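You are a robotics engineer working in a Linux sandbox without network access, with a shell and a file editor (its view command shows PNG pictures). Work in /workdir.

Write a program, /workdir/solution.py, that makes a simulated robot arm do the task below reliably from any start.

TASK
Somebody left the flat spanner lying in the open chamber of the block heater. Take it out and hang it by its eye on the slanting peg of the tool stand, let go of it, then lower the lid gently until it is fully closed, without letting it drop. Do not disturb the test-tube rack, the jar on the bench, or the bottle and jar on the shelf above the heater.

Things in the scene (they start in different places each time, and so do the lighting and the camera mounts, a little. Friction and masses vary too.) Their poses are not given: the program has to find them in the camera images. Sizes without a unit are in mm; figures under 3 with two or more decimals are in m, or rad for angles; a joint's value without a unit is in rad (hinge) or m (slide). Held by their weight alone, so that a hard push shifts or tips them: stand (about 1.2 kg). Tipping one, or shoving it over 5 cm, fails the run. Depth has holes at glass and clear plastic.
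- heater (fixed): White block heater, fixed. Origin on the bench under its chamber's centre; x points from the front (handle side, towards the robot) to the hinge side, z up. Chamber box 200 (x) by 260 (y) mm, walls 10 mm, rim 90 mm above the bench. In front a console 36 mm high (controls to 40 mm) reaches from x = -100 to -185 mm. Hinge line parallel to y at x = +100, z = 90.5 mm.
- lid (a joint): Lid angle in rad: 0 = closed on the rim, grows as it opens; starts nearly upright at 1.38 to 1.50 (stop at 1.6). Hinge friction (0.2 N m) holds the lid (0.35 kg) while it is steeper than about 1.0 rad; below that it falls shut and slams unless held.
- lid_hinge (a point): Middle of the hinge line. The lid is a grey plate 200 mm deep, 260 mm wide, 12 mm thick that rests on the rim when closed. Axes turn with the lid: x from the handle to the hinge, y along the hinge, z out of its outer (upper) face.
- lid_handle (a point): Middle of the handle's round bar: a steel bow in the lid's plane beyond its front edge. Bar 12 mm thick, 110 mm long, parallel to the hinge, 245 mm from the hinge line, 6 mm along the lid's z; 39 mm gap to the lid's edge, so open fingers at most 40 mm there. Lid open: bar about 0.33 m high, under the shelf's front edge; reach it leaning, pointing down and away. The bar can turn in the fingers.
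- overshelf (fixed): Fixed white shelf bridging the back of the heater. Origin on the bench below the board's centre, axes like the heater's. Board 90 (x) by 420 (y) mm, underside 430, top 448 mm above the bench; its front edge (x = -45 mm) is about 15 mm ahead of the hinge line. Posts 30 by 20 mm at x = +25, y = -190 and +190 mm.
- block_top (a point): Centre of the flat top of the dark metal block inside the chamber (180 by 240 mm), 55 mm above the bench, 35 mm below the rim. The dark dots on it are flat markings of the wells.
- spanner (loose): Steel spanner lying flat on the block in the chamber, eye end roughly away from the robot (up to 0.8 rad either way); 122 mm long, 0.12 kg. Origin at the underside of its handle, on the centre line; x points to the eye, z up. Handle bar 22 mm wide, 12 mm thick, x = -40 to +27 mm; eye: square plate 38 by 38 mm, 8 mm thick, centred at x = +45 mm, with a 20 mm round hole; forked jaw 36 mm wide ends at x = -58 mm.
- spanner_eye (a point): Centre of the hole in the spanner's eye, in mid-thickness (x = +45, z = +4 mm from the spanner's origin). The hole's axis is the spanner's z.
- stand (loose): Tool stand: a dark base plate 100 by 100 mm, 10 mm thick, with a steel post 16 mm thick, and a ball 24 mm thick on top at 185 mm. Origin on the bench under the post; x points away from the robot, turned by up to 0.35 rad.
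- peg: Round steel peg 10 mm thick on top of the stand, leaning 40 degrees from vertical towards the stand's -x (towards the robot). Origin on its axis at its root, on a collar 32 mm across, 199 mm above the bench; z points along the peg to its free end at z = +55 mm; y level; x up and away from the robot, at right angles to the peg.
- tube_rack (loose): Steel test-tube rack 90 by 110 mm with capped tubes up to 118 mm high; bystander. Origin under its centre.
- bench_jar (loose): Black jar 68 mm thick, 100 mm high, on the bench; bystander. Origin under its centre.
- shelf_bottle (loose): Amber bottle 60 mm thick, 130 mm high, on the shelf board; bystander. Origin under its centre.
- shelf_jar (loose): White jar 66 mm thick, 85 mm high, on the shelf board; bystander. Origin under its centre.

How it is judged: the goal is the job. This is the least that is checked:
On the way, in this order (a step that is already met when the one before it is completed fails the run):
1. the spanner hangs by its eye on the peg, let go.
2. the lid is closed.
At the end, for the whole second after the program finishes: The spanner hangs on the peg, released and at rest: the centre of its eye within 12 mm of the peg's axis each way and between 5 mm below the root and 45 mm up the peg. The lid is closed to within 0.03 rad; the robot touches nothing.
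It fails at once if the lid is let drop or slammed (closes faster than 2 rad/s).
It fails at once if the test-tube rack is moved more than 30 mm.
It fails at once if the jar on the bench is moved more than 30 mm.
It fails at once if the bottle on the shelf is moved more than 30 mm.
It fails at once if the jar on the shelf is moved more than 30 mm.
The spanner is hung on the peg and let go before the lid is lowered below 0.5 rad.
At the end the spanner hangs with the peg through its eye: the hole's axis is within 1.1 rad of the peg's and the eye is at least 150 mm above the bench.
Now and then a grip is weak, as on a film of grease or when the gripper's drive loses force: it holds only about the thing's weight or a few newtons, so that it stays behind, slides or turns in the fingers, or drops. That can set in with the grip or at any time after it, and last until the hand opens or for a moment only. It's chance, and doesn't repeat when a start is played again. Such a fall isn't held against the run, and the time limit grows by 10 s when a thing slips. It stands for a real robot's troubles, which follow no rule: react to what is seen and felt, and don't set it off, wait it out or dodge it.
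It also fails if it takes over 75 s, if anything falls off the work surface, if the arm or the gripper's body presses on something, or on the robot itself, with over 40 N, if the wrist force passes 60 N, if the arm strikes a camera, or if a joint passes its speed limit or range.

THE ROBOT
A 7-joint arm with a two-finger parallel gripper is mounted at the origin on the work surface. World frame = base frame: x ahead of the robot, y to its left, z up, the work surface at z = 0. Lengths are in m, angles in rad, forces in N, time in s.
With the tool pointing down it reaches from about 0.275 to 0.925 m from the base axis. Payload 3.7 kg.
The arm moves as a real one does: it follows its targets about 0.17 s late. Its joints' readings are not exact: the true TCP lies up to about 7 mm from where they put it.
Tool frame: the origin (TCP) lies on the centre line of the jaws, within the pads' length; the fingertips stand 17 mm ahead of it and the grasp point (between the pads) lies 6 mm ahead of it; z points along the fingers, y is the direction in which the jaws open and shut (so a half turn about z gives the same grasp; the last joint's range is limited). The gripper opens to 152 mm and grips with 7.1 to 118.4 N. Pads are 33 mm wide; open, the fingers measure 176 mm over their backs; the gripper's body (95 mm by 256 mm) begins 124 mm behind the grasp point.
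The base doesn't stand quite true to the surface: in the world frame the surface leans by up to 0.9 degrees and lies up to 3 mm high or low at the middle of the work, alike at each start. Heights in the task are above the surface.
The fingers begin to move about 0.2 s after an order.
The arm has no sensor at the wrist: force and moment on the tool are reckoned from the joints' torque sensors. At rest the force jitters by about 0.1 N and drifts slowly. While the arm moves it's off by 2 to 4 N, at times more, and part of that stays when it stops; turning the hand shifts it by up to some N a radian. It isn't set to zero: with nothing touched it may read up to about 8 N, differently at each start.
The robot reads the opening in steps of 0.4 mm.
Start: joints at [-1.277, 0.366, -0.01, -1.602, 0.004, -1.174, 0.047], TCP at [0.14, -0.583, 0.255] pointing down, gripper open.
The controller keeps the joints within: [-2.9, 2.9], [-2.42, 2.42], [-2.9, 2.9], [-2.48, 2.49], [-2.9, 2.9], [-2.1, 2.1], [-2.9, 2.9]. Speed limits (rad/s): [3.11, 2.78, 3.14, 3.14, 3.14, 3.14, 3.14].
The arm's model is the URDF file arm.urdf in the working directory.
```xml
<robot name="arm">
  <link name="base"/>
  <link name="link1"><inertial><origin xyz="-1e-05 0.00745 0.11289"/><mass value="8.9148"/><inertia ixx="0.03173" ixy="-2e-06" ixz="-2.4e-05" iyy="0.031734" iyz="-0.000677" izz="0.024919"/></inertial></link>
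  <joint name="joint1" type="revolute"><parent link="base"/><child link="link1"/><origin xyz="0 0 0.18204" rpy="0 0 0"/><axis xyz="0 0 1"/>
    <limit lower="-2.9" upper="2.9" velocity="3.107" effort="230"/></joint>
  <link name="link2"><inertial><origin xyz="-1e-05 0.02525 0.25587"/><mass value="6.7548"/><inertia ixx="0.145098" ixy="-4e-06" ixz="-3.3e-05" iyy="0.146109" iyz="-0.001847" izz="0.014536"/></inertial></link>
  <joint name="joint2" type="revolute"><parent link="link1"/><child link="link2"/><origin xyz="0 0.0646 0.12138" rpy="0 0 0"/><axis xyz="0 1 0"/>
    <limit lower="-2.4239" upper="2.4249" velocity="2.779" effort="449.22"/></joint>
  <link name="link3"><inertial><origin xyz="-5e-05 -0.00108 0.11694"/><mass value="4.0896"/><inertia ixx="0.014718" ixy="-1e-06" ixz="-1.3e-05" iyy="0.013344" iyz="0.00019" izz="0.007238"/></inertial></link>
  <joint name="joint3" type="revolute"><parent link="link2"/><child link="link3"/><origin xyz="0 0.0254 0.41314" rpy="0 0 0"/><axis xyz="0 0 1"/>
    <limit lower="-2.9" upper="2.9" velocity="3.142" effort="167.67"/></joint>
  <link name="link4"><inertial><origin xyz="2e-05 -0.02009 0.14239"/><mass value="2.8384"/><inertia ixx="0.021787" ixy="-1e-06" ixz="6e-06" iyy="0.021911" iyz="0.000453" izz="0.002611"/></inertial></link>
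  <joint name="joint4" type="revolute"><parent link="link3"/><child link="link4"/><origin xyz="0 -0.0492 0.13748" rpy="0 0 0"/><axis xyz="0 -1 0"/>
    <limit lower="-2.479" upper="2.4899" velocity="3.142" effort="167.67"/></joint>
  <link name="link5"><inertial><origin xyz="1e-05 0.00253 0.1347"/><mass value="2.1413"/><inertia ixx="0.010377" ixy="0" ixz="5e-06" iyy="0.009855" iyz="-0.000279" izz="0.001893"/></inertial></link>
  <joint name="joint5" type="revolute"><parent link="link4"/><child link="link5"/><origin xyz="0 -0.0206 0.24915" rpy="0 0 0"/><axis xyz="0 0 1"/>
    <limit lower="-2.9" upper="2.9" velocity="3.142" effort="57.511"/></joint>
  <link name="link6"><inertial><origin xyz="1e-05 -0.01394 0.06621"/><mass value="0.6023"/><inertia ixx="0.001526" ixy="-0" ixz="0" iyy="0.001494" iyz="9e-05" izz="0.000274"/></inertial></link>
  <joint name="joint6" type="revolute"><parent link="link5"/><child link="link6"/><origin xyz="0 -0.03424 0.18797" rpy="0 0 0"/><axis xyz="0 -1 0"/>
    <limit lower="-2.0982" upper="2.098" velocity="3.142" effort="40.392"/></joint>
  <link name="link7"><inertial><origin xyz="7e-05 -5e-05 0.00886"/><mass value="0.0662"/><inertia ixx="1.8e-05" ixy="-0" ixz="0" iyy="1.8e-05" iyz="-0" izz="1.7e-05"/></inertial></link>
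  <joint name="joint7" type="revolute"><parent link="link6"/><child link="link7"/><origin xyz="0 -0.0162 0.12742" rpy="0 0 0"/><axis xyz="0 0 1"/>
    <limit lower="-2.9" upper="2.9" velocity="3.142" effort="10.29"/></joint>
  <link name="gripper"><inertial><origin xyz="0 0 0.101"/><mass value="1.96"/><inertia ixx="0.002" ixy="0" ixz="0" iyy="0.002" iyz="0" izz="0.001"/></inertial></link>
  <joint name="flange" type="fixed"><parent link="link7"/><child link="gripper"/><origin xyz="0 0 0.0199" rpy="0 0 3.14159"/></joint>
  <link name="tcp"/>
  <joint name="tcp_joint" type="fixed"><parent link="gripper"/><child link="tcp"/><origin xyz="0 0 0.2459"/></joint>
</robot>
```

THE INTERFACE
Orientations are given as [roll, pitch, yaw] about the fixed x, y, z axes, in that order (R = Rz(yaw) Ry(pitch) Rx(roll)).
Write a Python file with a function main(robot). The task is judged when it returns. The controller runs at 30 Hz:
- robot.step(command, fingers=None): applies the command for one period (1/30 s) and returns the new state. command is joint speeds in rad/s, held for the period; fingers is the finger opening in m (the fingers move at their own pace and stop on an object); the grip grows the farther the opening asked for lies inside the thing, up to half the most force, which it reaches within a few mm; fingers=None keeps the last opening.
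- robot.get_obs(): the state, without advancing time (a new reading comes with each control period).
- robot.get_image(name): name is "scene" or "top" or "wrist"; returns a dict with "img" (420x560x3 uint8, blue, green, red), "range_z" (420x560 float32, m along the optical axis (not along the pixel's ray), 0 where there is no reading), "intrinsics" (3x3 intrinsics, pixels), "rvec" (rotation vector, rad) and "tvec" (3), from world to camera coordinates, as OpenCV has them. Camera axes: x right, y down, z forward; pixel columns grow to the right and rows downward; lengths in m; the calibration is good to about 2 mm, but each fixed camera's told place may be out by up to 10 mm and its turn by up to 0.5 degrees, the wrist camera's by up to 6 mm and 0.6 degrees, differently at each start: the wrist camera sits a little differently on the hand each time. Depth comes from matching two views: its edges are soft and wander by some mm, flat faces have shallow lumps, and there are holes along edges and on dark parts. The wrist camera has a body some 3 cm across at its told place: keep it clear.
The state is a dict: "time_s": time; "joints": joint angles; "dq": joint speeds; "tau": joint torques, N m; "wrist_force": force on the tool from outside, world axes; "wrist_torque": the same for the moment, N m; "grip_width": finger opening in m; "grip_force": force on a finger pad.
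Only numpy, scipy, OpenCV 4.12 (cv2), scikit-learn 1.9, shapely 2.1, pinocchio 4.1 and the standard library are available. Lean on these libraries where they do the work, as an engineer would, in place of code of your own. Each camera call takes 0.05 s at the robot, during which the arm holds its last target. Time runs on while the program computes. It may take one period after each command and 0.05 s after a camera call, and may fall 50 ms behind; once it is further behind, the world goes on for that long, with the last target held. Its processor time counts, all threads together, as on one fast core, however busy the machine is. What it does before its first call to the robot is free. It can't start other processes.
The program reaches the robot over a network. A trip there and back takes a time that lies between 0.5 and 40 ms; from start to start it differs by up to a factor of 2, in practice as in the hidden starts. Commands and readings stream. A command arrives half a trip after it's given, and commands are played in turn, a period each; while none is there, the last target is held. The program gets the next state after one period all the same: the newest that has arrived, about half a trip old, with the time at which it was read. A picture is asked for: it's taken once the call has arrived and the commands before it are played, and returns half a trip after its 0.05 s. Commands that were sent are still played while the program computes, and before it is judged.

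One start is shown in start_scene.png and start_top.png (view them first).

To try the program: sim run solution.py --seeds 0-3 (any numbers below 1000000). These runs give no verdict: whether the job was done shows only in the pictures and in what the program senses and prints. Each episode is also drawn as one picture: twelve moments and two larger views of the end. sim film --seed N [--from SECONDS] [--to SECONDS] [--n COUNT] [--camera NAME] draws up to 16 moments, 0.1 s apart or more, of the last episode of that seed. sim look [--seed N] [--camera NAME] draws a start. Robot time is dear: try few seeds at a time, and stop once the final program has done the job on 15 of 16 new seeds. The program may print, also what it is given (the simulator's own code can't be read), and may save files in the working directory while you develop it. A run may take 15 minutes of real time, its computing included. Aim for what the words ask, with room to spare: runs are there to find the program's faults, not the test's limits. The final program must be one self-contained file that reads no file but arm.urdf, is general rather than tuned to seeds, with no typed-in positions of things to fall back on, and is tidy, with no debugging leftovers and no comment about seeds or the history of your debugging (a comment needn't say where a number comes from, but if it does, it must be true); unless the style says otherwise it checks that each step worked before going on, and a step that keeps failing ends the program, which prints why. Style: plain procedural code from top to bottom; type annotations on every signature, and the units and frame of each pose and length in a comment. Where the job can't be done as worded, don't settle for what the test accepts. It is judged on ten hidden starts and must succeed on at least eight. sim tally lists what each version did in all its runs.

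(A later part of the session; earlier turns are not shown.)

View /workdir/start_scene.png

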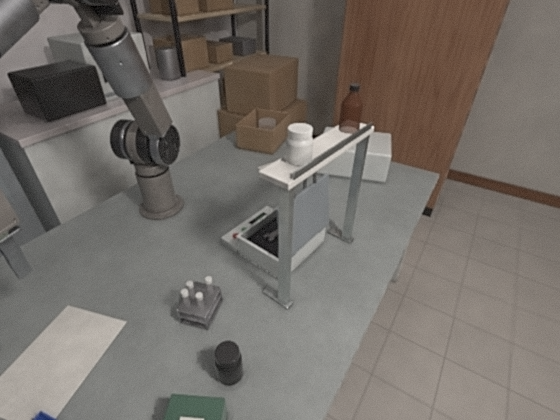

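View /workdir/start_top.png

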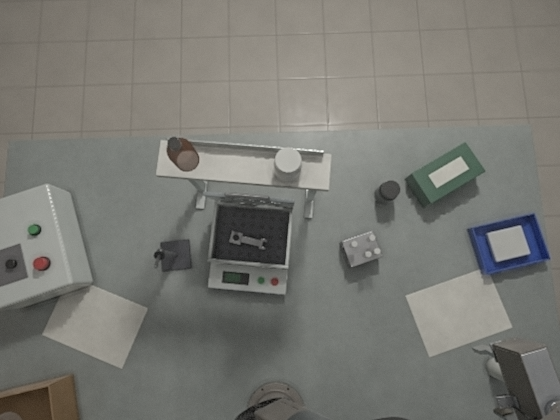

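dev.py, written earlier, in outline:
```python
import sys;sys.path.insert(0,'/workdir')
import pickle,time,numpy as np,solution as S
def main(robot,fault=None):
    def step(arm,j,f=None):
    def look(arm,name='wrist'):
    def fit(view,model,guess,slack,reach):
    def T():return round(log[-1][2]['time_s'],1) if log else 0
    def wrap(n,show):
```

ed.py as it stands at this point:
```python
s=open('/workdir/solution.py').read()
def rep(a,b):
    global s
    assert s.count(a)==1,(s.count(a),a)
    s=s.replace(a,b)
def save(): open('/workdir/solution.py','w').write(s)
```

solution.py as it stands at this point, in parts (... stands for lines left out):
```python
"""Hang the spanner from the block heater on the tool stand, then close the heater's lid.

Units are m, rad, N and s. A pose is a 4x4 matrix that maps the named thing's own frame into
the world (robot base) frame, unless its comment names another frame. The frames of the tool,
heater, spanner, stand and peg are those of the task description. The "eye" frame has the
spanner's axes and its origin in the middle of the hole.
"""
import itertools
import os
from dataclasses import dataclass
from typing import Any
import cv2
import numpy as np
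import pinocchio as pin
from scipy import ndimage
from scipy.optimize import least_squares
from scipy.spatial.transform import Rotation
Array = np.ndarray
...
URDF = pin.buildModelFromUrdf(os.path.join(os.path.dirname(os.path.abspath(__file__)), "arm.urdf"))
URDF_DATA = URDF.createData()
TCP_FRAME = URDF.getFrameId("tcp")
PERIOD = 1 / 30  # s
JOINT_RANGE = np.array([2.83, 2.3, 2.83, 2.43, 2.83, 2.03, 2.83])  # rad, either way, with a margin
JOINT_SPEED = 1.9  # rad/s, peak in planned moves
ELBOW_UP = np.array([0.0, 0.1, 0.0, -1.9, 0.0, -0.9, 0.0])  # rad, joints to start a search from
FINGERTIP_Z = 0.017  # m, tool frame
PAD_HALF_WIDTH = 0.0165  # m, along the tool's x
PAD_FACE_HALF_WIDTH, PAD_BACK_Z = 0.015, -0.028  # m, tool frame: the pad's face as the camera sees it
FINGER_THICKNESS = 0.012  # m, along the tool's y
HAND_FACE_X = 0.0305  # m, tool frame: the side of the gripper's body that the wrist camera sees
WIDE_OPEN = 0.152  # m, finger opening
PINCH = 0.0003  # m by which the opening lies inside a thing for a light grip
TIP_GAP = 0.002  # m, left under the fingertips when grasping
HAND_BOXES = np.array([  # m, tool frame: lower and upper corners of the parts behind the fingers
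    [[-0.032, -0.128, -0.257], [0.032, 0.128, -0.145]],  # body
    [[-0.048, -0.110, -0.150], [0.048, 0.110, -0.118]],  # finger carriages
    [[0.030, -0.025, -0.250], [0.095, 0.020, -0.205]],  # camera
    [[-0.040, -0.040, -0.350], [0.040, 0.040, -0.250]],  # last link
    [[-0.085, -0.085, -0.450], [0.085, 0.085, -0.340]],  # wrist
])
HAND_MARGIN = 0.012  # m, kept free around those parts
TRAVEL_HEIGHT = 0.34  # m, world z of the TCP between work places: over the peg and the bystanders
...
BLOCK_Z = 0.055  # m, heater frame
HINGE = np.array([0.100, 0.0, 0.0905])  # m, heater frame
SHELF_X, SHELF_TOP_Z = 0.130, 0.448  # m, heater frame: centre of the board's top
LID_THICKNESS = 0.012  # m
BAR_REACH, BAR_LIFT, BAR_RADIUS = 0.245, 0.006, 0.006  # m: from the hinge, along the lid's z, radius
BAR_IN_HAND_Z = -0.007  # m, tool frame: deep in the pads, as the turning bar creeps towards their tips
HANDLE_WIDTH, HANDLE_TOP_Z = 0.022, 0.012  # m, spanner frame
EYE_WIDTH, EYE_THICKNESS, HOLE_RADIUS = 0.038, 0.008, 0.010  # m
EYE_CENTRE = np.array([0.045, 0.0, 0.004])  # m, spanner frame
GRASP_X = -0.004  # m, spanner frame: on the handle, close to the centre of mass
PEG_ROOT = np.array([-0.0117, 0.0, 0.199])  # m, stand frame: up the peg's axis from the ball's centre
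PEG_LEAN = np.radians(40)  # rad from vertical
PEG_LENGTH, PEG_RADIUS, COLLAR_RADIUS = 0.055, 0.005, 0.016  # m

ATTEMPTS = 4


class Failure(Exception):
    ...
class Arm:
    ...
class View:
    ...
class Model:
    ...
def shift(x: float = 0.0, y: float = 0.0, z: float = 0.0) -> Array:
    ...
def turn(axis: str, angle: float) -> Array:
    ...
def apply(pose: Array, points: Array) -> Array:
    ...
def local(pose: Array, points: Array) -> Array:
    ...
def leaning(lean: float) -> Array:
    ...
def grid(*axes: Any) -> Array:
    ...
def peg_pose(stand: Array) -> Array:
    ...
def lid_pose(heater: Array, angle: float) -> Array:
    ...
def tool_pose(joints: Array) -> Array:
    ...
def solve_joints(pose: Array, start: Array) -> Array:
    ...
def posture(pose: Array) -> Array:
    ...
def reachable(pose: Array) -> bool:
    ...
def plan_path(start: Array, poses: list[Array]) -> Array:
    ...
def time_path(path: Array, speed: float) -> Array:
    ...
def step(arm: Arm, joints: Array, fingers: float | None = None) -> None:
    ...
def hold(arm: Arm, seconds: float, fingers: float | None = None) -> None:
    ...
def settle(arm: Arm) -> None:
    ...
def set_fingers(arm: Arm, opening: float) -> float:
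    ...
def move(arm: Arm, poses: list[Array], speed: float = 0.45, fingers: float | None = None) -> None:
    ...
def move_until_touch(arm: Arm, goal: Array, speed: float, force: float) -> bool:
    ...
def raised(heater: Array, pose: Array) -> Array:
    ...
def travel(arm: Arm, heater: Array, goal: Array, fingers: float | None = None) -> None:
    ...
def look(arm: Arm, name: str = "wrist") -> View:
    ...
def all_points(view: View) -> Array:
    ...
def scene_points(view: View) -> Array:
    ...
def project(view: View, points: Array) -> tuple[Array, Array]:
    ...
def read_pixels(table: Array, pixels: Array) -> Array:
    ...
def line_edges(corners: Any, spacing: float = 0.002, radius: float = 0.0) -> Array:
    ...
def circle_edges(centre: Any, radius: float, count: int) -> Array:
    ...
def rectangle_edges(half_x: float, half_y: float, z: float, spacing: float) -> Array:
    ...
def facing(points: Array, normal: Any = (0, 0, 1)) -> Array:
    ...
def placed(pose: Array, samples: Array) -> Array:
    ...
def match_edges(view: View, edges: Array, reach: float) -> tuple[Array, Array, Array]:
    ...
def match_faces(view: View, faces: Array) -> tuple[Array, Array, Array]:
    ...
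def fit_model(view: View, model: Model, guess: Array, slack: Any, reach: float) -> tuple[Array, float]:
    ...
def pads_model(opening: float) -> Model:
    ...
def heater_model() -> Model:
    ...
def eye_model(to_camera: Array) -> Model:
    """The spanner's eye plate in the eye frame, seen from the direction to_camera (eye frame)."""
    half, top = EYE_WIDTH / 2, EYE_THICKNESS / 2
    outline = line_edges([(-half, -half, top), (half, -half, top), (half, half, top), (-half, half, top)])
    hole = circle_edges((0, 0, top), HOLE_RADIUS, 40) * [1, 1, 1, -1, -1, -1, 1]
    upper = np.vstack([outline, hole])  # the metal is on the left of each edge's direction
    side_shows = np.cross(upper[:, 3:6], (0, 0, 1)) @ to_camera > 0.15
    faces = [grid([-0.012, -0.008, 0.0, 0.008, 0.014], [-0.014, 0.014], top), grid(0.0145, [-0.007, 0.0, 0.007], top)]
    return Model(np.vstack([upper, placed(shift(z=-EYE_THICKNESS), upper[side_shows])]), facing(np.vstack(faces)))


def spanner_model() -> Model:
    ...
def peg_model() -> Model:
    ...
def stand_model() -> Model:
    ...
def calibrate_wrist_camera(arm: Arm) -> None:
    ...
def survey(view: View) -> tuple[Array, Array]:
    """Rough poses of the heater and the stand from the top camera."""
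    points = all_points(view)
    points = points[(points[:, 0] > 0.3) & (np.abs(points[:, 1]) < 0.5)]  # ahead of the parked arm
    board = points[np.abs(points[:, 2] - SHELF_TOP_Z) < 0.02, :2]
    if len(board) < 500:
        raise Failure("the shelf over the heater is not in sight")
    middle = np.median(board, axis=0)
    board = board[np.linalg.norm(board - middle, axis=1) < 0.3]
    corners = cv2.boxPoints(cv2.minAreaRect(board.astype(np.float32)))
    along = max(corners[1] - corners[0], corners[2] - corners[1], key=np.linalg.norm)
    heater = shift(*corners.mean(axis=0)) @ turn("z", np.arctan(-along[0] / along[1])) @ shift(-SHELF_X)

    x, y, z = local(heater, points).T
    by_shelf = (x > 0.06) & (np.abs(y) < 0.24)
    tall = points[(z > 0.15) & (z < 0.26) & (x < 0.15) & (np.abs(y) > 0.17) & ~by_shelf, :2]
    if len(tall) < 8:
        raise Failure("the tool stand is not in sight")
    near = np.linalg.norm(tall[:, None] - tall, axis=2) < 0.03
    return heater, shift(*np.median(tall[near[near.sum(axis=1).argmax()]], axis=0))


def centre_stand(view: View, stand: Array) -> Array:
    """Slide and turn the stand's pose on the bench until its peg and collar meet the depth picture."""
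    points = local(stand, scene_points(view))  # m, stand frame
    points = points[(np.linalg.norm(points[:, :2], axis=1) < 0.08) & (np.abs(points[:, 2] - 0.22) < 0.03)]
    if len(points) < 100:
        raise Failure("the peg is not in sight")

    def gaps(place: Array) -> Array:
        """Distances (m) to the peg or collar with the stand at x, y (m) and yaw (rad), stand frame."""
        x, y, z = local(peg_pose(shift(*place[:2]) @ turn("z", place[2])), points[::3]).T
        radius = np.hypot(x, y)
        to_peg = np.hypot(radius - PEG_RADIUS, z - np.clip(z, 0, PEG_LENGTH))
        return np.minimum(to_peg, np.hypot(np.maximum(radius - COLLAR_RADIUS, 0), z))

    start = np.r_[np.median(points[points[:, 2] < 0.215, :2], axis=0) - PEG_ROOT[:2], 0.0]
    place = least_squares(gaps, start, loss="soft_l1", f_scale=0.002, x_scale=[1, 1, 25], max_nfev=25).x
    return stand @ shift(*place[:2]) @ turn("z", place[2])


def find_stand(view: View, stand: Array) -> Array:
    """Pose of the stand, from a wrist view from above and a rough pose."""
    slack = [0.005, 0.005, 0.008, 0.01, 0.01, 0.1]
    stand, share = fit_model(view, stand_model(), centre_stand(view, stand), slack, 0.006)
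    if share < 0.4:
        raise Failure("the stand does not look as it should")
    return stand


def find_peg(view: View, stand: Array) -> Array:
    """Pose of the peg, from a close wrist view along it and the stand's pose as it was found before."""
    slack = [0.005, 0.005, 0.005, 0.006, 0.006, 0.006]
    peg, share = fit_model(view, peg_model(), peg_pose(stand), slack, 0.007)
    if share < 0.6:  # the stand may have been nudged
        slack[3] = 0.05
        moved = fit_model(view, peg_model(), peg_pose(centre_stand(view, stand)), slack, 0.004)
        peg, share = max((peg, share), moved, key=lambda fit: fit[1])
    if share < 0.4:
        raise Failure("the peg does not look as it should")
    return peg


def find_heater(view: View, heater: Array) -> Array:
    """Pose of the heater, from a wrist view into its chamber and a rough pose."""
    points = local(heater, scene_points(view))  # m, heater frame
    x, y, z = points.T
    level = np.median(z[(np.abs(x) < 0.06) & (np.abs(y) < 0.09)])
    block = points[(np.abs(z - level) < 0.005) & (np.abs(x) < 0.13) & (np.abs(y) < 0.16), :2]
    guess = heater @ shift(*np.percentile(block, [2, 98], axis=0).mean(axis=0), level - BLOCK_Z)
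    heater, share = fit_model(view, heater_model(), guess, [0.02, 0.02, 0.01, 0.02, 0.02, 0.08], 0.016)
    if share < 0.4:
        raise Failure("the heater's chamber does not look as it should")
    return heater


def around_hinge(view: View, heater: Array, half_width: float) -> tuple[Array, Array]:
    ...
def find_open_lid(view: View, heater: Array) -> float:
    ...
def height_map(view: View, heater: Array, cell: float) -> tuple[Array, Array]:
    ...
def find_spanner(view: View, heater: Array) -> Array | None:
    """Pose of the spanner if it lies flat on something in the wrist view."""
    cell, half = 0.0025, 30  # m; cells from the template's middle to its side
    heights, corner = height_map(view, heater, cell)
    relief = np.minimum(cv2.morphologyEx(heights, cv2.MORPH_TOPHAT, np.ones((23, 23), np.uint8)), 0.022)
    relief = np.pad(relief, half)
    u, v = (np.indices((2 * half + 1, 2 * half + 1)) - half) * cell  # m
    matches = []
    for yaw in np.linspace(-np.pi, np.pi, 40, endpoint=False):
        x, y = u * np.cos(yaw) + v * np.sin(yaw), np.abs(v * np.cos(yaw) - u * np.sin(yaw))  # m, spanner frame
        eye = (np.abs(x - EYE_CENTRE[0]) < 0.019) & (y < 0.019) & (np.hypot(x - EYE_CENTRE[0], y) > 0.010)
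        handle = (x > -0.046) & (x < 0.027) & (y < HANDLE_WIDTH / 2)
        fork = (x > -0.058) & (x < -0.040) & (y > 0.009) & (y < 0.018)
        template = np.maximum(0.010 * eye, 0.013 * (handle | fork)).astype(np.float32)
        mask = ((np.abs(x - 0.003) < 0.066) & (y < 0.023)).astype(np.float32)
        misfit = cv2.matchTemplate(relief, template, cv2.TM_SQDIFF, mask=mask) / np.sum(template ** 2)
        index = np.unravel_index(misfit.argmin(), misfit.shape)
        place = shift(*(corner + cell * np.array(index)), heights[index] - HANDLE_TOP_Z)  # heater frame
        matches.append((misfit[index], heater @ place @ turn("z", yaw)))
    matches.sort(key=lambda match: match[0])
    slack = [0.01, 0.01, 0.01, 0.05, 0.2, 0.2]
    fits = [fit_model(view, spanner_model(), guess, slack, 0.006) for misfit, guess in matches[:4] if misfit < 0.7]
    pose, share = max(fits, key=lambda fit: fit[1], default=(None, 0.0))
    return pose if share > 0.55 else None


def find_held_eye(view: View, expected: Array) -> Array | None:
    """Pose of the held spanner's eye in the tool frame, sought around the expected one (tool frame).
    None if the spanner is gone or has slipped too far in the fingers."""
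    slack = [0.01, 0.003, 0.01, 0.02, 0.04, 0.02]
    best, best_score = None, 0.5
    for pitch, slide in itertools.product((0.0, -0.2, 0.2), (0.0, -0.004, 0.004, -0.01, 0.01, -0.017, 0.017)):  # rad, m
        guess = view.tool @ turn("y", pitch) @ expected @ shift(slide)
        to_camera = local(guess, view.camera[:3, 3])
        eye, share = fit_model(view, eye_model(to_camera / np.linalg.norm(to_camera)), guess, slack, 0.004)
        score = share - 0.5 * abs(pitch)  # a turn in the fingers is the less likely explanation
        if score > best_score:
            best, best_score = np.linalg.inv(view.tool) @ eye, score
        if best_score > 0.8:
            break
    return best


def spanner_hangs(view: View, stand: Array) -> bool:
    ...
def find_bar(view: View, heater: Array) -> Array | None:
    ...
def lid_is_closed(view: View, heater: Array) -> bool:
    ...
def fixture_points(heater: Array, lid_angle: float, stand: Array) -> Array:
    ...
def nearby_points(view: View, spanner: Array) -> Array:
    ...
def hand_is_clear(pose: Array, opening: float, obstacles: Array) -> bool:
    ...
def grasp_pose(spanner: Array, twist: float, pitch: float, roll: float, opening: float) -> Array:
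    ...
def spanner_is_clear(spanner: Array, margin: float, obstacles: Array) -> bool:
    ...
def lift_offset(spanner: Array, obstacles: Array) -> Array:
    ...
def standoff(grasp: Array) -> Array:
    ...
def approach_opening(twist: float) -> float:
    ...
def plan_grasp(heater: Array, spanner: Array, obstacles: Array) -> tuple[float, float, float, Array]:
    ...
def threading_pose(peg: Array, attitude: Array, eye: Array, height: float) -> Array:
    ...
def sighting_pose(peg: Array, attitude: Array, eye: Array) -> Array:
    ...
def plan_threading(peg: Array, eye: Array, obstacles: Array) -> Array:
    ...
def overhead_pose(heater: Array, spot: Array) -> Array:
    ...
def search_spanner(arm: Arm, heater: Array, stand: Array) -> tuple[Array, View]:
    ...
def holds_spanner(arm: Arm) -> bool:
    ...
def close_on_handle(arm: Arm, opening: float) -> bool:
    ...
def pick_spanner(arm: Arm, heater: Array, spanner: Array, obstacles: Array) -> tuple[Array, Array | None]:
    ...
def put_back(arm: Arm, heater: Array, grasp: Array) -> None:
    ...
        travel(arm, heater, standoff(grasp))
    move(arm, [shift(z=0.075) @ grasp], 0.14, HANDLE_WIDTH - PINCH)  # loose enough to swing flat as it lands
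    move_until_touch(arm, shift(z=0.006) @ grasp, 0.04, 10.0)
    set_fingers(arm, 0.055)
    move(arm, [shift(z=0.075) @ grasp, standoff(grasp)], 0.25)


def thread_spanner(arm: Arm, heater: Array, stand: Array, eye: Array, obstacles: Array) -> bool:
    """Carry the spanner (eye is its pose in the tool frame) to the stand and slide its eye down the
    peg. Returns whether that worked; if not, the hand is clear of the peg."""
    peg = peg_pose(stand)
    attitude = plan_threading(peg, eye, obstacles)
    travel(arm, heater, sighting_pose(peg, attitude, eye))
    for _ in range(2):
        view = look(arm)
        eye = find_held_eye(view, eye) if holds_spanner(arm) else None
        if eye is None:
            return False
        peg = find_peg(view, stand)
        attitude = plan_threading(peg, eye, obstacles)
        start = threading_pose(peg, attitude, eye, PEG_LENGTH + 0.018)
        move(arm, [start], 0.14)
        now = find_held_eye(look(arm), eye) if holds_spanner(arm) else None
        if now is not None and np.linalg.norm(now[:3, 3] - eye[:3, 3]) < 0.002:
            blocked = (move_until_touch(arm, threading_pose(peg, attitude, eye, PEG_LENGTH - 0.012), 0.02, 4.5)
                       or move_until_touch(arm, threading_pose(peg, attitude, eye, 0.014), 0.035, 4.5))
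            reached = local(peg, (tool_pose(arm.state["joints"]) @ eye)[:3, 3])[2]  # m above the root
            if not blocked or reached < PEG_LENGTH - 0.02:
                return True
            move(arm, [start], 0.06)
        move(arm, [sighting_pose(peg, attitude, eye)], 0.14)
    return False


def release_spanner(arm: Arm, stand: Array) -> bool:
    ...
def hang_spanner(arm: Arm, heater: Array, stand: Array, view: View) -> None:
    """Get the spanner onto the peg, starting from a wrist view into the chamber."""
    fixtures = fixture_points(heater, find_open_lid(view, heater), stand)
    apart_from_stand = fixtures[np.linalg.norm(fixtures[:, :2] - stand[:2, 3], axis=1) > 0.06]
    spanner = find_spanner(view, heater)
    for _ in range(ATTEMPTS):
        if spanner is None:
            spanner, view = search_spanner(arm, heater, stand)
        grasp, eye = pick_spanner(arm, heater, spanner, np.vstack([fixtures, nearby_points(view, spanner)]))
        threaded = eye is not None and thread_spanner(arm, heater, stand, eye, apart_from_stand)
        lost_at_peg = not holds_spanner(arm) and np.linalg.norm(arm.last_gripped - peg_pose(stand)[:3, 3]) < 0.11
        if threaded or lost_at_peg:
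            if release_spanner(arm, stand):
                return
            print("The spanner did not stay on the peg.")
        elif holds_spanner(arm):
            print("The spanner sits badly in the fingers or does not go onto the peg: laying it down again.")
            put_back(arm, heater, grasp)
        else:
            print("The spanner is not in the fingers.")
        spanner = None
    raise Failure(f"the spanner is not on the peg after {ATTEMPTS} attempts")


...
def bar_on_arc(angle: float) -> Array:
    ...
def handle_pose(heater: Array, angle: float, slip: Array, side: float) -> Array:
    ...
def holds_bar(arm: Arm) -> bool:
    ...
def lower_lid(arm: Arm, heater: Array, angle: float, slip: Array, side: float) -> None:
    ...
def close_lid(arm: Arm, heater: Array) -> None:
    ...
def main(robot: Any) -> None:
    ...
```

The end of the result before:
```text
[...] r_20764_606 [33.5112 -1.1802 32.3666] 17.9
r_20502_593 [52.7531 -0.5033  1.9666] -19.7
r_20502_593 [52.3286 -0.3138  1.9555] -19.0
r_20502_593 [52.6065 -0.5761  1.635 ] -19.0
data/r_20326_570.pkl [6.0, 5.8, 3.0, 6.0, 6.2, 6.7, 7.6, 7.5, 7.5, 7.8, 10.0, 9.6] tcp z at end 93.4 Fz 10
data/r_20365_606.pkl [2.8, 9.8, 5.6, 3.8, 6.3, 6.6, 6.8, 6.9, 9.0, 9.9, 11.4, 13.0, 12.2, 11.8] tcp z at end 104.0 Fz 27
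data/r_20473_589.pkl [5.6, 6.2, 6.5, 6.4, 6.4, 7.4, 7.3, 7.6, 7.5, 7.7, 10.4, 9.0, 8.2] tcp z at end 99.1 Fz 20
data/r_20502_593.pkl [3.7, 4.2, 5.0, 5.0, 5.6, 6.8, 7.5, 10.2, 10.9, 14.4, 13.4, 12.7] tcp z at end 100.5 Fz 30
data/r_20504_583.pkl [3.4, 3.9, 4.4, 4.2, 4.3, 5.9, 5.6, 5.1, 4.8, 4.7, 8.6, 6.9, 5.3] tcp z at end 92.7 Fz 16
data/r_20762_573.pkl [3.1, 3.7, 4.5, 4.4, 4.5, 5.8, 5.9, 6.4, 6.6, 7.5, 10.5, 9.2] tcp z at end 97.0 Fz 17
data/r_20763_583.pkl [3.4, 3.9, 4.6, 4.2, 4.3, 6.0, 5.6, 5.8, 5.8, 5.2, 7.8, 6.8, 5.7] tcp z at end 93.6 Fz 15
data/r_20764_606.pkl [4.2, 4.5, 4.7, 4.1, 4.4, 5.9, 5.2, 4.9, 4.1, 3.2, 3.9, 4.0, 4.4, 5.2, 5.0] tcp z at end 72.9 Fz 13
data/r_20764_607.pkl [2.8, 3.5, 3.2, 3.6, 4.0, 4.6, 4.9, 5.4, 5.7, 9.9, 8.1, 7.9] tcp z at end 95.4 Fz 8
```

```bash
cd /workdir; sed -i 's/, 4\.5)/, 5.0)/g' solution.py; cat > f_e.py <<'E'
import sys;sys.path.insert(0,'/workdir')
import dev,solution as S,numpy as np
c=[0,0]
def fault(arm,tag,f):
    if tag=='thread_spanner':
        c[0]+=1
        if 105<=c[0]<117:return .03
        if 117<=c[0]<119:return 0.
    return f
st=S.step
def step(arm,j,f=None):
    st(arm,j,f)
    if c[1]:
        c[1]+=1
        if 120<c[1]<170:arm.state=dict(arm.state,grip_force=0.0)
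S.step=step
ll=S.lower_lid
def low(*a):c[1]=1;return ll(*a)
S.lower_lid=low
hb=S.holds_bar
def h(arm):
    r=hb(arm);v=S.look(arm);x,y,z=S.local(v.tool,S.all_points(v)).T
    print('holds_bar',r,arm.state['grip_force'],np.sum((x > 0.024) & (x < 0.04) & (np.abs(y) < 0.01) & (z > -0.04) & (z < 0.035)));return r
S.holds_bar=h
def main(robot):dev.main(robot,fault)
E
sim run f_e.py --seeds 12; sed -n '/^# =* planning/,$p' solution.py; awk 'length>120' solution.py
```

```text
seed 12: ran (61.38 s, 0.52 s of it while the program computed)
  peaks (forces smoothed over 0.04 s; joint_speed as a share of its limit): {'wrist_N': 20.35, 'joint_speed': 0.61}
  printed:
    3.6 find_stand (array([ 0.5288,  0.3339, -0.0043]), np.float64(-0.31), 0.79)
    5.2 find_heater (array([ 0.5795,  0.0669, -0.0011]), np.float64(-0.13), 0.78)
    5.2 find_spanner (array([-0.0196,  0.0434,  0.0546]), np.float64(0.7), [0.99, 0.99, 0.64, 0.63])
    5.2 plan_grasp (-0.25, array([6., 0.]), array([0.006, 0.   ]))
    13.1 find_held_eye (array([45.2425,  0.2201, 22.9358]), np.float64(6.1), 0.99)
    13.1 pick_spanner 1.0
    13.1 plan_threading [0. 0.]
    16.0 find_held_eye (array([45.1192,  0.2683, 23.2546]), np.float64(6.2), 0.85)
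    16.0 find_peg (array([ 0.0185,  0.6584, -0.8014]), 0.75)
    16.0 plan_threading [0. 0.]
    21.0 spanner_hangs False
    The spanner did not stay on the peg.
    22.6 find_spanner (array([-0.2764,  0.3795, -0.0008]), np.float64(2.16), [0.67, 0.67, 0.44, 0.4])
    22.6 plan_grasp (0.0, array([0., 0.]), array([-0.006,  0.   ]))
    31.1 find_held_eye (array([48.9514,  0.0363, 13.1579]), np.float64(-0.1), 1.0)
    31.1 pick_spanner 0.81
    31.1 plan_threading [0. 0.]
    34.4 find_held_eye (array([48.552 ,  0.396 , 13.4004]), np.float64(0.1), 1.0)
    34.4 find_peg (array([-0.0092,  0.7034,  0.0696]), 0.7)
    34.4 plan_threading [0. 0.]
    35.7 find_held_eye (array([48.8964,  0.3488, 12.4174]), np.float64(-0.0), 0.96)
    37.8 move_until_touch (False, array([0.4193, 0.2197, 0.7299]))
    39.3 move_until_touch (False, array([0.0545, 0.8523, 0.649 ]))
    41.6 spanner_hangs True
    The spanner hangs on the peg.
    43.8 find_bar (np.float64(0.2448), np.float64(1.46))
    holds_bar True 3.4359562397003174 829
    holds_bar True 0.0 792
    56.5 lower_lid done
    60.0 lid_is_closed True
    The lid is closed.
    peakF {'': 6, 'pick_spanner': 8, 'thread_spanner': 6, 'release_spanner': 5, 'search_spanner': 4, 'close_lid': 5, 'lower_lid': 20}
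    /workdir/data/r_20866_579.pkl
seed 12 drawn, picture: /workdir/pics/film_28_12.png
1 run
# ================================================================ planning
def fixture_points(heater: Array, lid_angle: float, stand: Array) -> Array:
    """Points (m, world) on the tall things: lid, handle, shelf with its load and posts, and stand."""
    across = np.linspace(-1, 1, 15)
    plate = grid(np.linspace(-0.2, -0.04, 9), 0.13 * across, 0.0)
    bar = grid(-BAR_REACH - BAR_RADIUS, 0.06 * across, 0.0)
    board = grid([0.085, 0.13], 0.21 * across, [0.43, SHELF_TOP_Z])
    load = grid(0.095, 0.21 * across, np.linspace(0.47, 0.58, 4))
    posts = grid(0.14, [-0.2, -0.18, 0.18, 0.2], np.linspace(0, 0.43, 22))
    post = grid([-0.008, 0.008], [-0.008, 0.008], np.linspace(0.02, 0.2, 13))
    return np.vstack([apply(lid_pose(heater, lid_angle), np.vstack([plate, bar])),
                      apply(heater, np.vstack([board, load, posts])),
                      apply(stand, post), apply(peg_pose(stand), peg_model().edges[::4, :3])])


def nearby_points(view: View, spanner: Array) -> Array:
    """A thinned set of the points (m, world) near the spanner that stand clearly higher than it."""
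    points = local(spanner, scene_points(view))
    points = points[(points[:, 2] > HANDLE_TOP_Z + 0.008) & (np.abs(points[:, :2]).max(axis=1) < 0.16)]
    cubes, counts = np.unique(np.rint(points[::2] / 0.005), axis=0, return_counts=True)
    return apply(spanner, 0.005 * cubes[counts > 2])


def hand_is_clear(pose: Array, opening: float, obstacles: Array) -> bool:
    """Whether the hand at this tool pose and opening (m) keeps away from the points (m, world)."""
    back = opening / 2 + FINGER_THICKNESS + 0.003  # m, tool y
    fingers = [[[-0.020, -back, -0.04], [0.020, back, FINGERTIP_Z]],
               [[-0.024, -back - 0.018, -0.12], [0.024, back + 0.018, -0.04]]]  # m, tool frame
    boxes = np.vstack([HAND_BOXES + [[-HAND_MARGIN], [HAND_MARGIN]], fingers])
    points = local(pose, obstacles)
    return not any(np.all((points > low) & (points < high), axis=1).any() for low, high in boxes)


def grasp_pose(spanner: Array, twist: float, pitch: float, roll: float, opening: float) -> Array:
    """Tool pose over the handle: twisted about the spanner's z, then pitched and rolled (rad), with
    the lowest corner of the fingers, at this opening (m), just above what the spanner lies on."""
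    frame = turn("z", twist) @ turn("x", roll) @ leaning(pitch)  # spanner frame
    back = opening / 2 + 0.7 * FINGER_THICKNESS
    corners = apply(frame, grid([-PAD_HALF_WIDTH, PAD_HALF_WIDTH], [-back, back], 0.0))
    return spanner @ shift(GRASP_X, 0, TIP_GAP - corners[:, 2].min()) @ frame @ shift(z=-FINGERTIP_Z)


def spanner_is_clear(spanner: Array, margin: float, obstacles: Array) -> bool:
    """Whether the spanner at this pose can rise out of the chamber a margin (m) away from the points (m, world)."""
    x, y, z = local(spanner, obstacles).T
    return not np.any((x > -0.058 - margin) & (x < 0.064 + margin) & (np.abs(y) < 0.019 + margin) & (z < 0.05))


def lift_offset(spanner: Array, obstacles: Array) -> Array:
    """Translation (pose, world axes) that lifts the spanner past the rim without scraping a wall."""
    for y, x in itertools.product((0.0, -0.01, 0.01), (-0.006, 0.0, 0.006, 0.012)):  # m, world
        if spanner_is_clear(shift(x, y) @ spanner, 0.009, obstacles):
            return shift(x, y, 0.045)
    return shift(z=0.045)


def standoff(grasp: Array) -> Array:
    """Tool pose above a grasp pose and away from the lid."""
    return shift(-0.04, 0, 0.11) @ grasp


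def approach_opening(twist: float) -> float:
    """Finger opening (m) that fits around the spanner when the hand is twisted (rad) against it."""
    width = HANDLE_WIDTH if abs(twist) < 0.3 else EYE_WIDTH
    return width / np.cos(twist) + 0.040 * np.tan(abs(twist)) + 0.014


def plan_grasp(heater: Array, spanner: Array, obstacles: Array) -> tuple[float, float, float, Array]:
    """The squarest grasp that has room: its twist, pitch and roll (rad) and its lift offset. The broad
    hand does not fit upright beside the lid; the closing jaws turn the spanner by the twist."""
    options = []
    for twist in (0.0, -0.25, 0.25, -0.5, 0.5, -0.7, 0.7, -0.85, 0.85):
        turned = spanner @ shift(GRASP_X) @ turn("z", twist) @ shift(-GRASP_X)
        if twist and not spanner_is_clear(turned, 0.0, obstacles):
            continue
        lift = lift_offset(turned, obstacles)
        most_roll = 0.0045 / (approach_opening(twist) + 0.008)  # rad; more, and a finger rides over the handle
        for pitch, share in itertools.product(np.radians(np.arange(-24, 25, 3)), (0.0, -0.5, 0.5, -1.0, 1.0)):
            options.append((abs(twist) / 0.5 + (pitch / 0.15) ** 2 + share ** 2, twist, pitch, share * most_roll, lift))
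    for _, twist, pitch, roll, lift in sorted(options, key=lambda option: option[0]):
        opening = approach_opening(twist)
        grasp = grasp_pose(spanner, twist, pitch, roll, opening)
        corners = [grasp, lift @ grasp, standoff(grasp), raised(heater, standoff(grasp))]
        way = itertools.chain(corners[:2], np.linspace(corners[2], corners[3], 6))
        if all(hand_is_clear(pose, opening, obstacles) for pose in way) and all(map(reachable, corners)):
            return twist, pitch, roll, lift
    raise Failure("there is no room for the hand around the spanner")


def threading_pose(peg: Array, attitude: Array, eye: Array, height: float) -> Array:
    """Tool pose that puts the eye (pose in the tool frame) on the peg's axis, a height (m) above its
    root, with this attitude (pose in the peg frame)."""
    return peg @ shift(z=height) @ attitude @ np.linalg.inv(eye)


def sighting_pose(peg: Array, attitude: Array, eye: Array) -> Array:
    """Tool pose close to the start of threading, from which the camera sees the peg beside the eye."""
    return threading_pose(peg, attitude, eye, PEG_LENGTH + 0.045) @ shift(y=-0.062 * np.sign(peg[1, 3]))


def plan_threading(peg: Array, eye: Array, obstacles: Array) -> Array:
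    """Attitude of the eye (pose in the peg frame) that is within reach and as near as can be to square
    on the peg with the handle pointing down. eye is its pose in the tool frame."""
    options = itertools.product(np.radians([0, 4, 8, 12, 16, 20]), np.radians([0, -15, 15, -30, 30, -45, 45, -60, 60]))
    for tilt, spin in sorted(options, key=lambda o: (o[0] / 0.15) ** 2 + (o[1] / 0.55) ** 2):
        attitude = turn("y", tilt) @ turn("z", spin)
        poses = [threading_pose(peg, attitude, eye, height) for height in (0.012, PEG_LENGTH + 0.02)]
        poses.append(sighting_pose(peg, attitude, eye))
        if all(map(reachable, poses)) and all(hand_is_clear(pose, HANDLE_WIDTH, obstacles) for pose in poses):
            return attitude
    raise Failure("the peg is out of reach with the spanner held like this")


# ================================================================ the spanner
def overhead_pose(heater: Array, spot: Array) -> Array:
    """Tool pose from which the wrist camera looks straight down on a spot (m, world)."""
    x, y, _ = local(heater, spot)
    return heater @ shift(np.clip(x - 0.10, -0.33, -0.10), y, TRAVEL_HEIGHT - 0.02) @ leaning(0.2)


def search_spanner(arm: Arm, heater: Array, stand: Array) -> tuple[Array, View]:
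    """Look for the spanner below where it was last held, then wherever else it can have got to.
    Returns its pose and the view that shows it."""
    spots = [arm.last_gripped, heater[:3, 3], stand[:3, 3]]  # m, world
    spots += [spot - [0.2, 0, 0] for spot in spots[1:]]
    for spot in spots:
        travel(arm, heater, overhead_pose(heater, spot), WIDE_OPEN)
        view = look(arm)
        spanner = find_spanner(view, heater)
        if spanner is not None:
            return spanner, view
    raise Failure("the spanner is nowhere to be seen lying flat")


def holds_spanner(arm: Arm) -> bool:
    """Whether the closed fingers stand as far apart as the handle is wide."""
    return abs(arm.state["grip_width"] - HANDLE_WIDTH) < 0.003


def close_on_handle(arm: Arm, opening: float) -> bool:
    """Close the fingers from this opening (m) slowly enough to stop if they jam on the spanner,
    and then grip it firmly. Returns whether they hold its handle."""
    rest = arm.state["wrist_force"]  # N, world
    for order in [*np.arange(opening, HANDLE_WIDTH, -0.06 * PERIOD), *[HANDLE_WIDTH - 0.002] * 9]:  # m
        step(arm, arm.target, order)
        if np.linalg.norm(arm.state["wrist_force"] - rest) > 22.0:
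            return False
    if holds_spanner(arm) and arm.state["grip_force"] > 2.0:
        hold(arm, 0.2, 0.0)
        return holds_spanner(arm)
    return False


def pick_spanner(arm: Arm, heater: Array, spanner: Array, obstacles: Array) -> tuple[Array, Array | None]:
    """Grasp the spanner and lift it. Returns the tool pose of the grasp, and the pose of the eye in
    the tool frame, which is None unless the spanner is held well."""
    twist, pitch, roll, lift = plan_grasp(heater, spanner, obstacles)
    opening = approach_opening(twist)
    grasp = grasp_pose(spanner, twist, pitch, roll, opening)
    travel(arm, heater, standoff(grasp), opening)
    move(arm, [lift @ grasp], 0.2)

    # The arm is too stiff to feel for the surface, so the height comes from a second, close look.
    spanner, share = fit_model(look(arm), spanner_model(), spanner, [0.005, 0.005, 0.005, 0.003, 0.003, 0.03], 0.006)
    if share < 0.4:
        move(arm, [standoff(grasp)], 0.2)
        return grasp, None
    grasp = grasp_pose(spanner, twist, pitch, roll, opening)
    move(arm, [grasp], 0.06)
    if not close_on_handle(arm, opening):
        set_fingers(arm, opening)
    move(arm, [lift @ grasp, standoff(grasp)], 0.11)
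    if not holds_spanner(arm):
        return grasp, None
    squared = grasp_pose(np.eye(4), 0.0, pitch, 0.0, HANDLE_WIDTH)  # spanner frame
    return grasp, find_held_eye(look(arm), np.linalg.inv(squared) @ shift(*EYE_CENTRE))


def put_back(arm: Arm, heater: Array, grasp: Array) -> None:
    """Lay a badly held spanner down again where it was grasped (a tool pose)."""
    if np.linalg.norm(tool_pose(arm.target)[:3, 3] - standoff(grasp)[:3, 3]) > 0.01:
        travel(arm, heater, standoff(grasp))
    move(arm, [shift(z=0.075) @ grasp], 0.14, HANDLE_WIDTH - PINCH)  # loose enough to swing flat as it lands
    move_until_touch(arm, shift(z=0.006) @ grasp, 0.04, 10.0)
    set_fingers(arm, 0.055)
    move(arm, [shift(z=0.075) @ grasp, standoff(grasp)], 0.25)


def thread_spanner(arm: Arm, heater: Array, stand: Array, eye: Array, obstacles: Array) -> bool:
    """Carry the spanner (eye is its pose in the tool frame) to the stand and slide its eye down the
    peg. Returns whether that worked; if not, the hand is clear of the peg."""
    peg = peg_pose(stand)
    attitude = plan_threading(peg, eye, obstacles)
    travel(arm, heater, sighting_pose(peg, attitude, eye))
    for _ in range(2):
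        view = look(arm)
        eye = find_held_eye(view, eye) if holds_spanner(arm) else None
        if eye is None:
            return False
        peg = find_peg(view, stand)
        attitude = plan_threading(peg, eye, obstacles)
        start = threading_pose(peg, attitude, eye, PEG_LENGTH + 0.018)
        move(arm, [start], 0.14)
        now = find_held_eye(look(arm), eye) if holds_spanner(arm) else None
        if now is not None and np.linalg.norm(now[:3, 3] - eye[:3, 3]) < 0.002:
            blocked = (move_until_touch(arm, threading_pose(peg, attitude, eye, PEG_LENGTH - 0.012), 0.02, 5.0)
                       or move_until_touch(arm, threading_pose(peg, attitude, eye, 0.014), 0.035, 5.0))
            reached = local(peg, (tool_pose(arm.state["joints"]) @ eye)[:3, 3])[2]  # m above the root
            if not blocked or reached < PEG_LENGTH - 0.02:
                return True
            move(arm, [start], 0.06)
        move(arm, [sighting_pose(peg, attitude, eye)], 0.14)
    return False


def release_spanner(arm: Arm, stand: Array) -> bool:
    """Let go, back away along the peg, and tell whether the spanner hangs there."""
    set_fingers(arm, 0.075)
    peg = peg_pose(stand)
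    backed = shift(*(0.045 * peg[:3, 2])) @ tool_pose(arm.target)
    move(arm, [backed, shift(*apply(peg, np.array([-0.045, 0.0, 0.145]))) @ leaning(0.55)], 0.2, 0.11)
    return spanner_hangs(look(arm), stand)


def hang_spanner(arm: Arm, heater: Array, stand: Array, view: View) -> None:
    """Get the spanner onto the peg, starting from a wrist view into the chamber."""
    fixtures = fixture_points(heater, find_open_lid(view, heater), stand)
    apart_from_stand = fixtures[np.linalg.norm(fixtures[:, :2] - stand[:2, 3], axis=1) > 0.06]
    spanner = find_spanner(view, heater)
    for _ in range(ATTEMPTS):
        if spanner is None:
            spanner, view = search_spanner(arm, heater, stand)
        grasp, eye = pick_spanner(arm, heater, spanner, np.vstack([fixtures, nearby_points(view, spanner)]))
        threaded = eye is not None and thread_spanner(arm, heater, stand, eye, apart_from_stand)
        lost_at_peg = not holds_spanner(arm) and np.linalg.norm(arm.last_gripped - peg_pose(stand)[:3, 3]) < 0.11
        if threaded or lost_at_peg:
            if release_spanner(arm, stand):
                return
            print("The spanner did not stay on the peg.")
        elif holds_spanner(arm):
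            print("The spanner sits badly in the fingers or does not go onto the peg: laying it down again.")
            put_back(arm, heater, grasp)
        else:
            print("The spanner is not in the fingers.")
        spanner = None
    raise Failure(f"the spanner is not on the peg after {ATTEMPTS} attempts")


# ================================================================ the lid
def bar_on_arc(angle: float) -> Array:
    """Middle of the handle's bar (m, heater frame) with the lid at angle (rad)."""
    return apply(lid_pose(np.eye(4), angle), np.array([-BAR_REACH, 0.0, BAR_LIFT]))


def handle_pose(heater: Array, angle: float, slip: Array, side: float) -> Array:
    """Tool pose that holds the bar with the lid at angle (rad), moved by slip (m, heater frame).
    The hand leans under the shelf at first and comes upright as the lid closes. It also leans along
    the bar, to the side given as +1 or -1, which keeps the wrist from straightening out."""
    attitude = leaning(0.2 + 0.46 * angle) @ turn("x", side * 0.35) @ turn("z", side * np.pi / 2)
    return heater @ shift(*(bar_on_arc(angle) + slip)) @ attitude @ shift(z=-BAR_IN_HAND_Z)


def holds_bar(arm: Arm) -> bool:
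    """Whether the handle's bar is between the fingers: felt on the pads, or else seen beside them."""
    if arm.state["grip_force"] > 0.5:
        return True
    settle(arm)
    view = look(arm)
    x, y, z = local(view.tool, all_points(view)).T
    return bool(np.sum((x > 0.024) & (x < 0.04) & (np.abs(y) < 0.01) & (z > -0.04) & (z < 0.035)) > 100)


def lower_lid(arm: Arm, heater: Array, angle: float, slip: Array, side: float) -> None:
    """Lead the bar down its arc from angle (rad) until the lid rests on the rim or the bar is lost.
    slip (m, heater frame) is the bar's offset from its arc."""
    rest = arm.state["wrist_force"]  # N, world
    rate, give, lifts = 0.0, 0.0, []  # rad/s; m away from the hinge; N against closing
    unfelt = 0  # periods without force on the pads
    for _ in range(round(20 / PERIOD)):
        unfelt = unfelt + 1 if arm.state["grip_force"] < 0.2 else 0
        if unfelt > 12:
            if not holds_bar(arm):
                print("The lid's handle slipped out of the fingers.")
                return
            rate, unfelt = 0.0, -20
        force = (arm.state["wrist_force"] - rest) @ heater[:3, :3]  # N, heater frame
        outward = np.array([-np.cos(angle), 0.0, np.sin(angle)])
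        pull = force @ outward
        lifts.append(force @ [np.sin(angle), 0.0, np.cos(angle)])
        on_rim = angle < 0.1 and lifts[-1] - np.median(lifts[-30:]) > (8.0 if angle < 0.02 else 15.0)
        if on_rim or angle < -0.07:
            step(arm, arm.state["joints"])
            return
        # The hinge is not known exactly, so the hand slows down and gives way when pulled along the lid.
        give += PERIOD * 0.0002 * (pull - np.clip(pull, -4.0, 4.0))
        ease = np.clip((30.0 - np.linalg.norm(force[[0, 2]])) / 16.0, 0.0, 1.0)
        rate = min(rate + 0.3 * PERIOD, ease * np.interp(angle, [0.02, 0.15, 0.5, 0.8], [0.04, 0.15, 0.22, 0.3]))
        angle -= rate * PERIOD
        step(arm, solve_joints(handle_pose(heater, angle, slip + give * outward, side), arm.target))
    raise Failure("the lid does not move freely")


def close_lid(arm: Arm, heater: Array) -> None:
    """Take the lid by its handle, lower it onto the rim, let go, and check that it is closed."""
    side = 1.0 if local(heater, np.zeros(3))[1] > -0.03 else -1.0  # takes the wrist away from the robot's base
    for _ in range(ATTEMPTS):
        travel(arm, heater, handle_pose(heater, 1.45, np.zeros(3), side) @ shift(z=-0.12), 0.032)
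        bar = find_bar(look(arm), heater)
        if bar is not None:
            x, _, z = local(heater, bar) - HINGE
            angle = np.arctan2(z, -x) - BAR_LIFT / BAR_REACH
            slip = local(heater, bar) - bar_on_arc(angle)  # m, heater frame
            # The joints stick briefly when they reverse, so they start down the arc with the fingers open.
            beyond = handle_pose(heater, angle + 0.03, slip, side)
            move(arm, [beyond @ shift(z=-0.05), beyond], 0.14)
            move(arm, [handle_pose(heater, angle, slip, side)], 0.025)
            set_fingers(arm, 2 * BAR_RADIUS + 0.004)
            set_fingers(arm, 2 * BAR_RADIUS - PINCH)  # a light grip, in which the bar can turn and slide
            if holds_bar(arm):
                lower_lid(arm, heater, angle, slip, side)
            set_fingers(arm, 0.030)
            move(arm, [tool_pose(arm.target) @ shift(z=-0.06)], 0.25)
        travel(arm, heater, heater @ shift(-0.11, 0, TRAVEL_HEIGHT) @ leaning(0.3) @ turn("z", side * np.pi / 2))
        if lid_is_closed(look(arm), heater):
            return
        print("The lid is not closed yet.")
    raise Failure(f"the lid is not closed after {ATTEMPTS} attempts")


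# ================================================================ the job
def main(robot: Any) -> None:
    """Find the stand and the heater, hang up the spanner, close the lid."""
    state = robot.get_obs()
    arm = Arm(robot, state, np.array(state["joints"]), np.zeros(3), np.zeros(3))
    try:
        calibrate_wrist_camera(arm)
        heater, stand = survey(look(arm, "top"))

        over_stand = stand @ shift(-0.08, 0, TRAVEL_HEIGHT) @ leaning(0.15)
        gate = shift(heater[0, 3] - 0.18, min(stand[1, 3], -0.3), TRAVEL_HEIGHT) @ leaning(0.15)
        move(arm, [gate, over_stand])
        stand = find_stand(look(arm), stand)

        travel(arm, heater, overhead_pose(heater, heater[:3, 3]))
        view = look(arm)
        heater = find_heater(view, heater)
        arm.last_gripped = heater[:3, 3]

        hang_spanner(arm, heater, stand, view)
        print("The spanner hangs on the peg.")
        close_lid(arm, heater)
        print("The lid is closed.")
    except Failure as reason:
        print(f"Stopped: {reason}.")
    seen, _ = fit_model(view, pads_model(arm.state["grip_width"]), guess, [0.002, 0.002, 0.004, 1e-4, 1e-4, 1e-4], 0.003)
```

```bash
cd /workdir; python3 - <<'E'
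from ed import *
import ed,re
rep('''    seen, _ = fit_model(view, pads_model(arm.state["grip_width"]), guess, [0.002, 0.002, 0.004, 1e-4, 1e-4, 1e-4], 0.003)''','''    slack = [0.002, 0.002, 0.004, 1e-4, 1e-4, 1e-4]  # m and rad, tool frame
    seen, _ = fit_model(view, pads_model(arm.state["grip_width"]), guess, slack, 0.003)''')
rep("slack = [0.005, 0.005, 0.008, 0.01, 0.01, 0.1]","slack = [0.005, 0.005, 0.008, 0.01, 0.01, 0.1]  # m and rad, stand frame")
rep("slack = [0.005, 0.005, 0.005, 0.006, 0.006, 0.006]","slack = [0.005, 0.005, 0.005, 0.006, 0.006, 0.006]  # m and rad, peg frame")
rep("slack = [0.01, 0.01, 0.01, 0.05, 0.2, 0.2]","slack = [0.01, 0.01, 0.01, 0.05, 0.2, 0.2]  # m and rad, spanner frame")
rep("slack = [0.01, 0.003, 0.01, 0.02, 0.04, 0.02]","slack = [0.01, 0.003, 0.01, 0.02, 0.04, 0.02]  # m and rad, eye frame")
rep("    heater, share = fit_model(view, heater_model(), guess, [0.02, 0.02, 0.01, 0.02, 0.02, 0.08], 0.016)","    slack = [0.02, 0.02, 0.01, 0.02, 0.02, 0.08]  # m and rad, heater frame\n    heater, share = fit_model(view, heater_model(), guess, slack, 0.016)")
rep("    spanner, share = fit_model(look(arm), spanner_model(), spanner, [0.005, 0.005, 0.005, 0.003, 0.003, 0.03], 0.006)","    slack = [0.005, 0.005, 0.005, 0.003, 0.003, 0.03]  # m and rad, spanner frame\n    spanner, share = fit_model(look(arm), spanner_model(), spanner, slack, 0.006)")
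# frame comments on unpacked coordinates
fr={'heater':'heater','stand':'stand','spanner':'spanner','view.tool':'tool'}
out=[]
for l in ed.s.split('\n'):
    m=re.match(r'\s+(x, y, [z_]|x, _, z|points) = \(?local\((heater|stand|spanner|view\.tool),',l)
    if m and '#' not in l:l+=f"  # m, {fr[m[2]]} frame"+(", from the hinge" if 'HINGE' in l else "")
    out.append(l)
ed.s='\n'.join(out)
i=ed.s.index("# ================================================================ the lid")
ed.s=ed.s[:i]+re.sub(r'\bslip\b','offset',ed.s[i:]).replace("offset (m, heater frame) is the bar's offset from its arc","offset (m, heater frame) is how far the bar was seen to lie off its arc")
for a,c in (("plate = grid(np.linspace(-0.2, -0.04, 9), 0.13 * across, 0.0)","m, lid frame"),("bar = grid(-BAR_REACH - BAR_RADIUS, 0.06 * across, 0.0)","m, lid frame"),
 ("board = grid([0.085, 0.13], 0.21 * across, [0.43, SHELF_TOP_Z])","m, heater frame"),("load = grid(0.095, 0.21 * across, np.linspace(0.47, 0.58, 4))","m, heater frame"),
 ("posts = grid(0.14, [-0.2, -0.18, 0.18, 0.2], np.linspace(0, 0.43, 22))","m, heater frame"),("post = grid([-0.008, 0.008], [-0.008, 0.008], np.linspace(0.02, 0.2, 13))","m, stand frame"),
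 ("back = opening / 2 + 0.7 * FINGER_THICKNESS","m, tool y of the tapered tips' outer edges"),
 ("start = threading_pose(peg, attitude, eye, PEG_LENGTH + 0.018)","tool pose, world"),
 ("beyond = handle_pose(heater, angle + 0.03, offset, side)","tool pose, world"),
 ("backed = shift(*(0.045 * peg[:3, 2])) @ tool_pose(arm.target)","tool pose, world"),
 ("outward = np.array([-np.cos(angle), 0.0, np.sin(angle)])","heater frame"),
 ("pull = force @ outward","N, away from the hinge"),
 ("level = np.median(z[(np.abs(x) < 0.06) & (np.abs(y) < 0.09)])","m, heater z of the block"),
 ("board = points[np.abs(points[:, 2] - SHELF_TOP_Z) < 0.02, :2]","m, world x and y"),
 ("x, y, z = local(peg_pose(shift(*place[:2]) @ turn(\"z\", place[2])), points[::3]).T","m, peg frame"),
 ("half, top = EYE_WIDTH / 2, EYE_THICKNESS / 2","m"),
 ("to_camera = local(guess, view.camera[:3, 3])","m, eye frame"),
 ("width = HANDLE_WIDTH if abs(twist) < 0.3 else EYE_WIDTH","m, of the part that faces the pads"),
 ):
    rep(a+"\n",a+"  # "+c+"\n")
rep("        over_stand = stand @","        # Tool poses, world: the gate brings the hand up and round from its start before it nears the stand.\n        over_stand = stand @")
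rep("Units are m, rad, N and s.","Units are m, rad, N and s; speeds of the TCP are in m/s.\nA pose is a 4x4 matrix that maps the named thing's own frame into the world (robot base) frame,\nunless its comment names another frame. The frames of the tool, heater, lid, spanner, stand and\npeg are those of the task description. The \"eye\" frame has the spanner's axes and its origin in\nthe middle of the hole.\n@@")
i=ed.s.index("\n@@");j=ed.s.index('"""',i);ed.s=ed.s[:i]+"\n"+ed.s[j:]
save()
E
awk 'length>120' solution.py; head -14 solution.py; python3 -c "import solution"; sim run solution.py --seeds 100-107
```

```text
"""Hang the spanner from the block heater on the tool stand, then close the heater's lid.

Units are m, rad, N and s; speeds of the TCP are in m/s.
A pose is a 4x4 matrix that maps the named thing's own frame into the world (robot base) frame,
unless its comment names another frame. The frames of the tool, heater, lid, spanner, stand and
peg are those of the task description. The "eye" frame has the spanner's axes and its origin in
the middle of the hole.
"""
import itertools
import os
from dataclasses import dataclass
from typing import Any

import cv2
seed 100: ran (41.91 s, 0.3 s of it while the program computed)
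  peaks (forces smoothed over 0.04 s; joint_speed as a share of its limit): {'wrist_N': 19.32, 'joint_speed': 0.61}
  printed:
    The spanner hangs on the peg.
    The lid is closed.
seed 101: ran (39.91 s, 0.29 s of it while the program computed)
  peaks (forces smoothed over 0.04 s; joint_speed as a share of its limit): {'wrist_N': 24.79, 'joint_speed': 0.6}
  printed:
    The spanner hangs on the peg.
    The lid is closed.
seed 102: ran (41.86 s, 0.33 s of it while the program computed)
  peaks (forces smoothed over 0.04 s; joint_speed as a share of its limit): {'wrist_N': 13.74, 'joint_speed': 0.58}
  printed:
    The spanner hangs on the peg.
    The lid is closed.
seed 103: ran (44.1 s, 0.32 s of it while the program computed)
  peaks (forces smoothed over 0.04 s; joint_speed as a share of its limit): {'wrist_N': 22.63, 'joint_speed': 0.61}
  printed:
    The spanner hangs on the peg.
    The lid is closed.
seed 104: ran (41.53 s, 0.33 s of it while the program computed)
  peaks (forces smoothed over 0.04 s; joint_speed as a share of its limit): {'wrist_N': 20.75, 'joint_speed': 0.59}
  printed:
    The spanner hangs on the peg.
    The lid is closed.
seed 105: ran (44.53 s, 0.86 s of it while the program computed)
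  peaks (forces smoothed over 0.04 s; joint_speed as a share of its limit): {'wrist_N': 16.74, 'joint_speed': 0.61}
  printed:
    The spanner hangs on the peg.
    The lid is closed.
seed 106: ran (59.89 s, 1.03 s of it while the program computed)
  peaks (forces smoothed over 0.04 s; joint_speed as a share of its limit): {'wrist_N': 16.27, 'joint_speed': 0.61}
  printed:
    The spanner sits badly in the fingers or does not go onto the peg: laying it down again.
    The spanner hangs on the peg.
    The lid is closed.
seed 107: ran (44.24 s, 0.67 s of it while the program computed)
  peaks (forces smoothed over 0.04 s; joint_speed as a share of its limit): {'wrist_N': 20.77, 'joint_speed': 0.61}
  printed:
    The spanner hangs on the peg.
    The lid is closed.
seed 100 drawn, picture: /workdir/pics/film_36_100.png
seed 101 drawn, picture: /workdir/pics/film_36_101.png
seed 102 drawn, picture: /workdir/pics/film_36_102.png
seed 103 drawn, picture: /workdir/pics/film_36_103.png
seed 104 drawn, picture: /workdir/pics/film_36_104.png
seed 105 drawn, picture: /workdir/pics/film_36_105.png
seed 106 drawn, picture: /workdir/pics/film_36_106.png
seed 107 drawn, picture: /workdir/pics/film_36_107.png
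8 run
```

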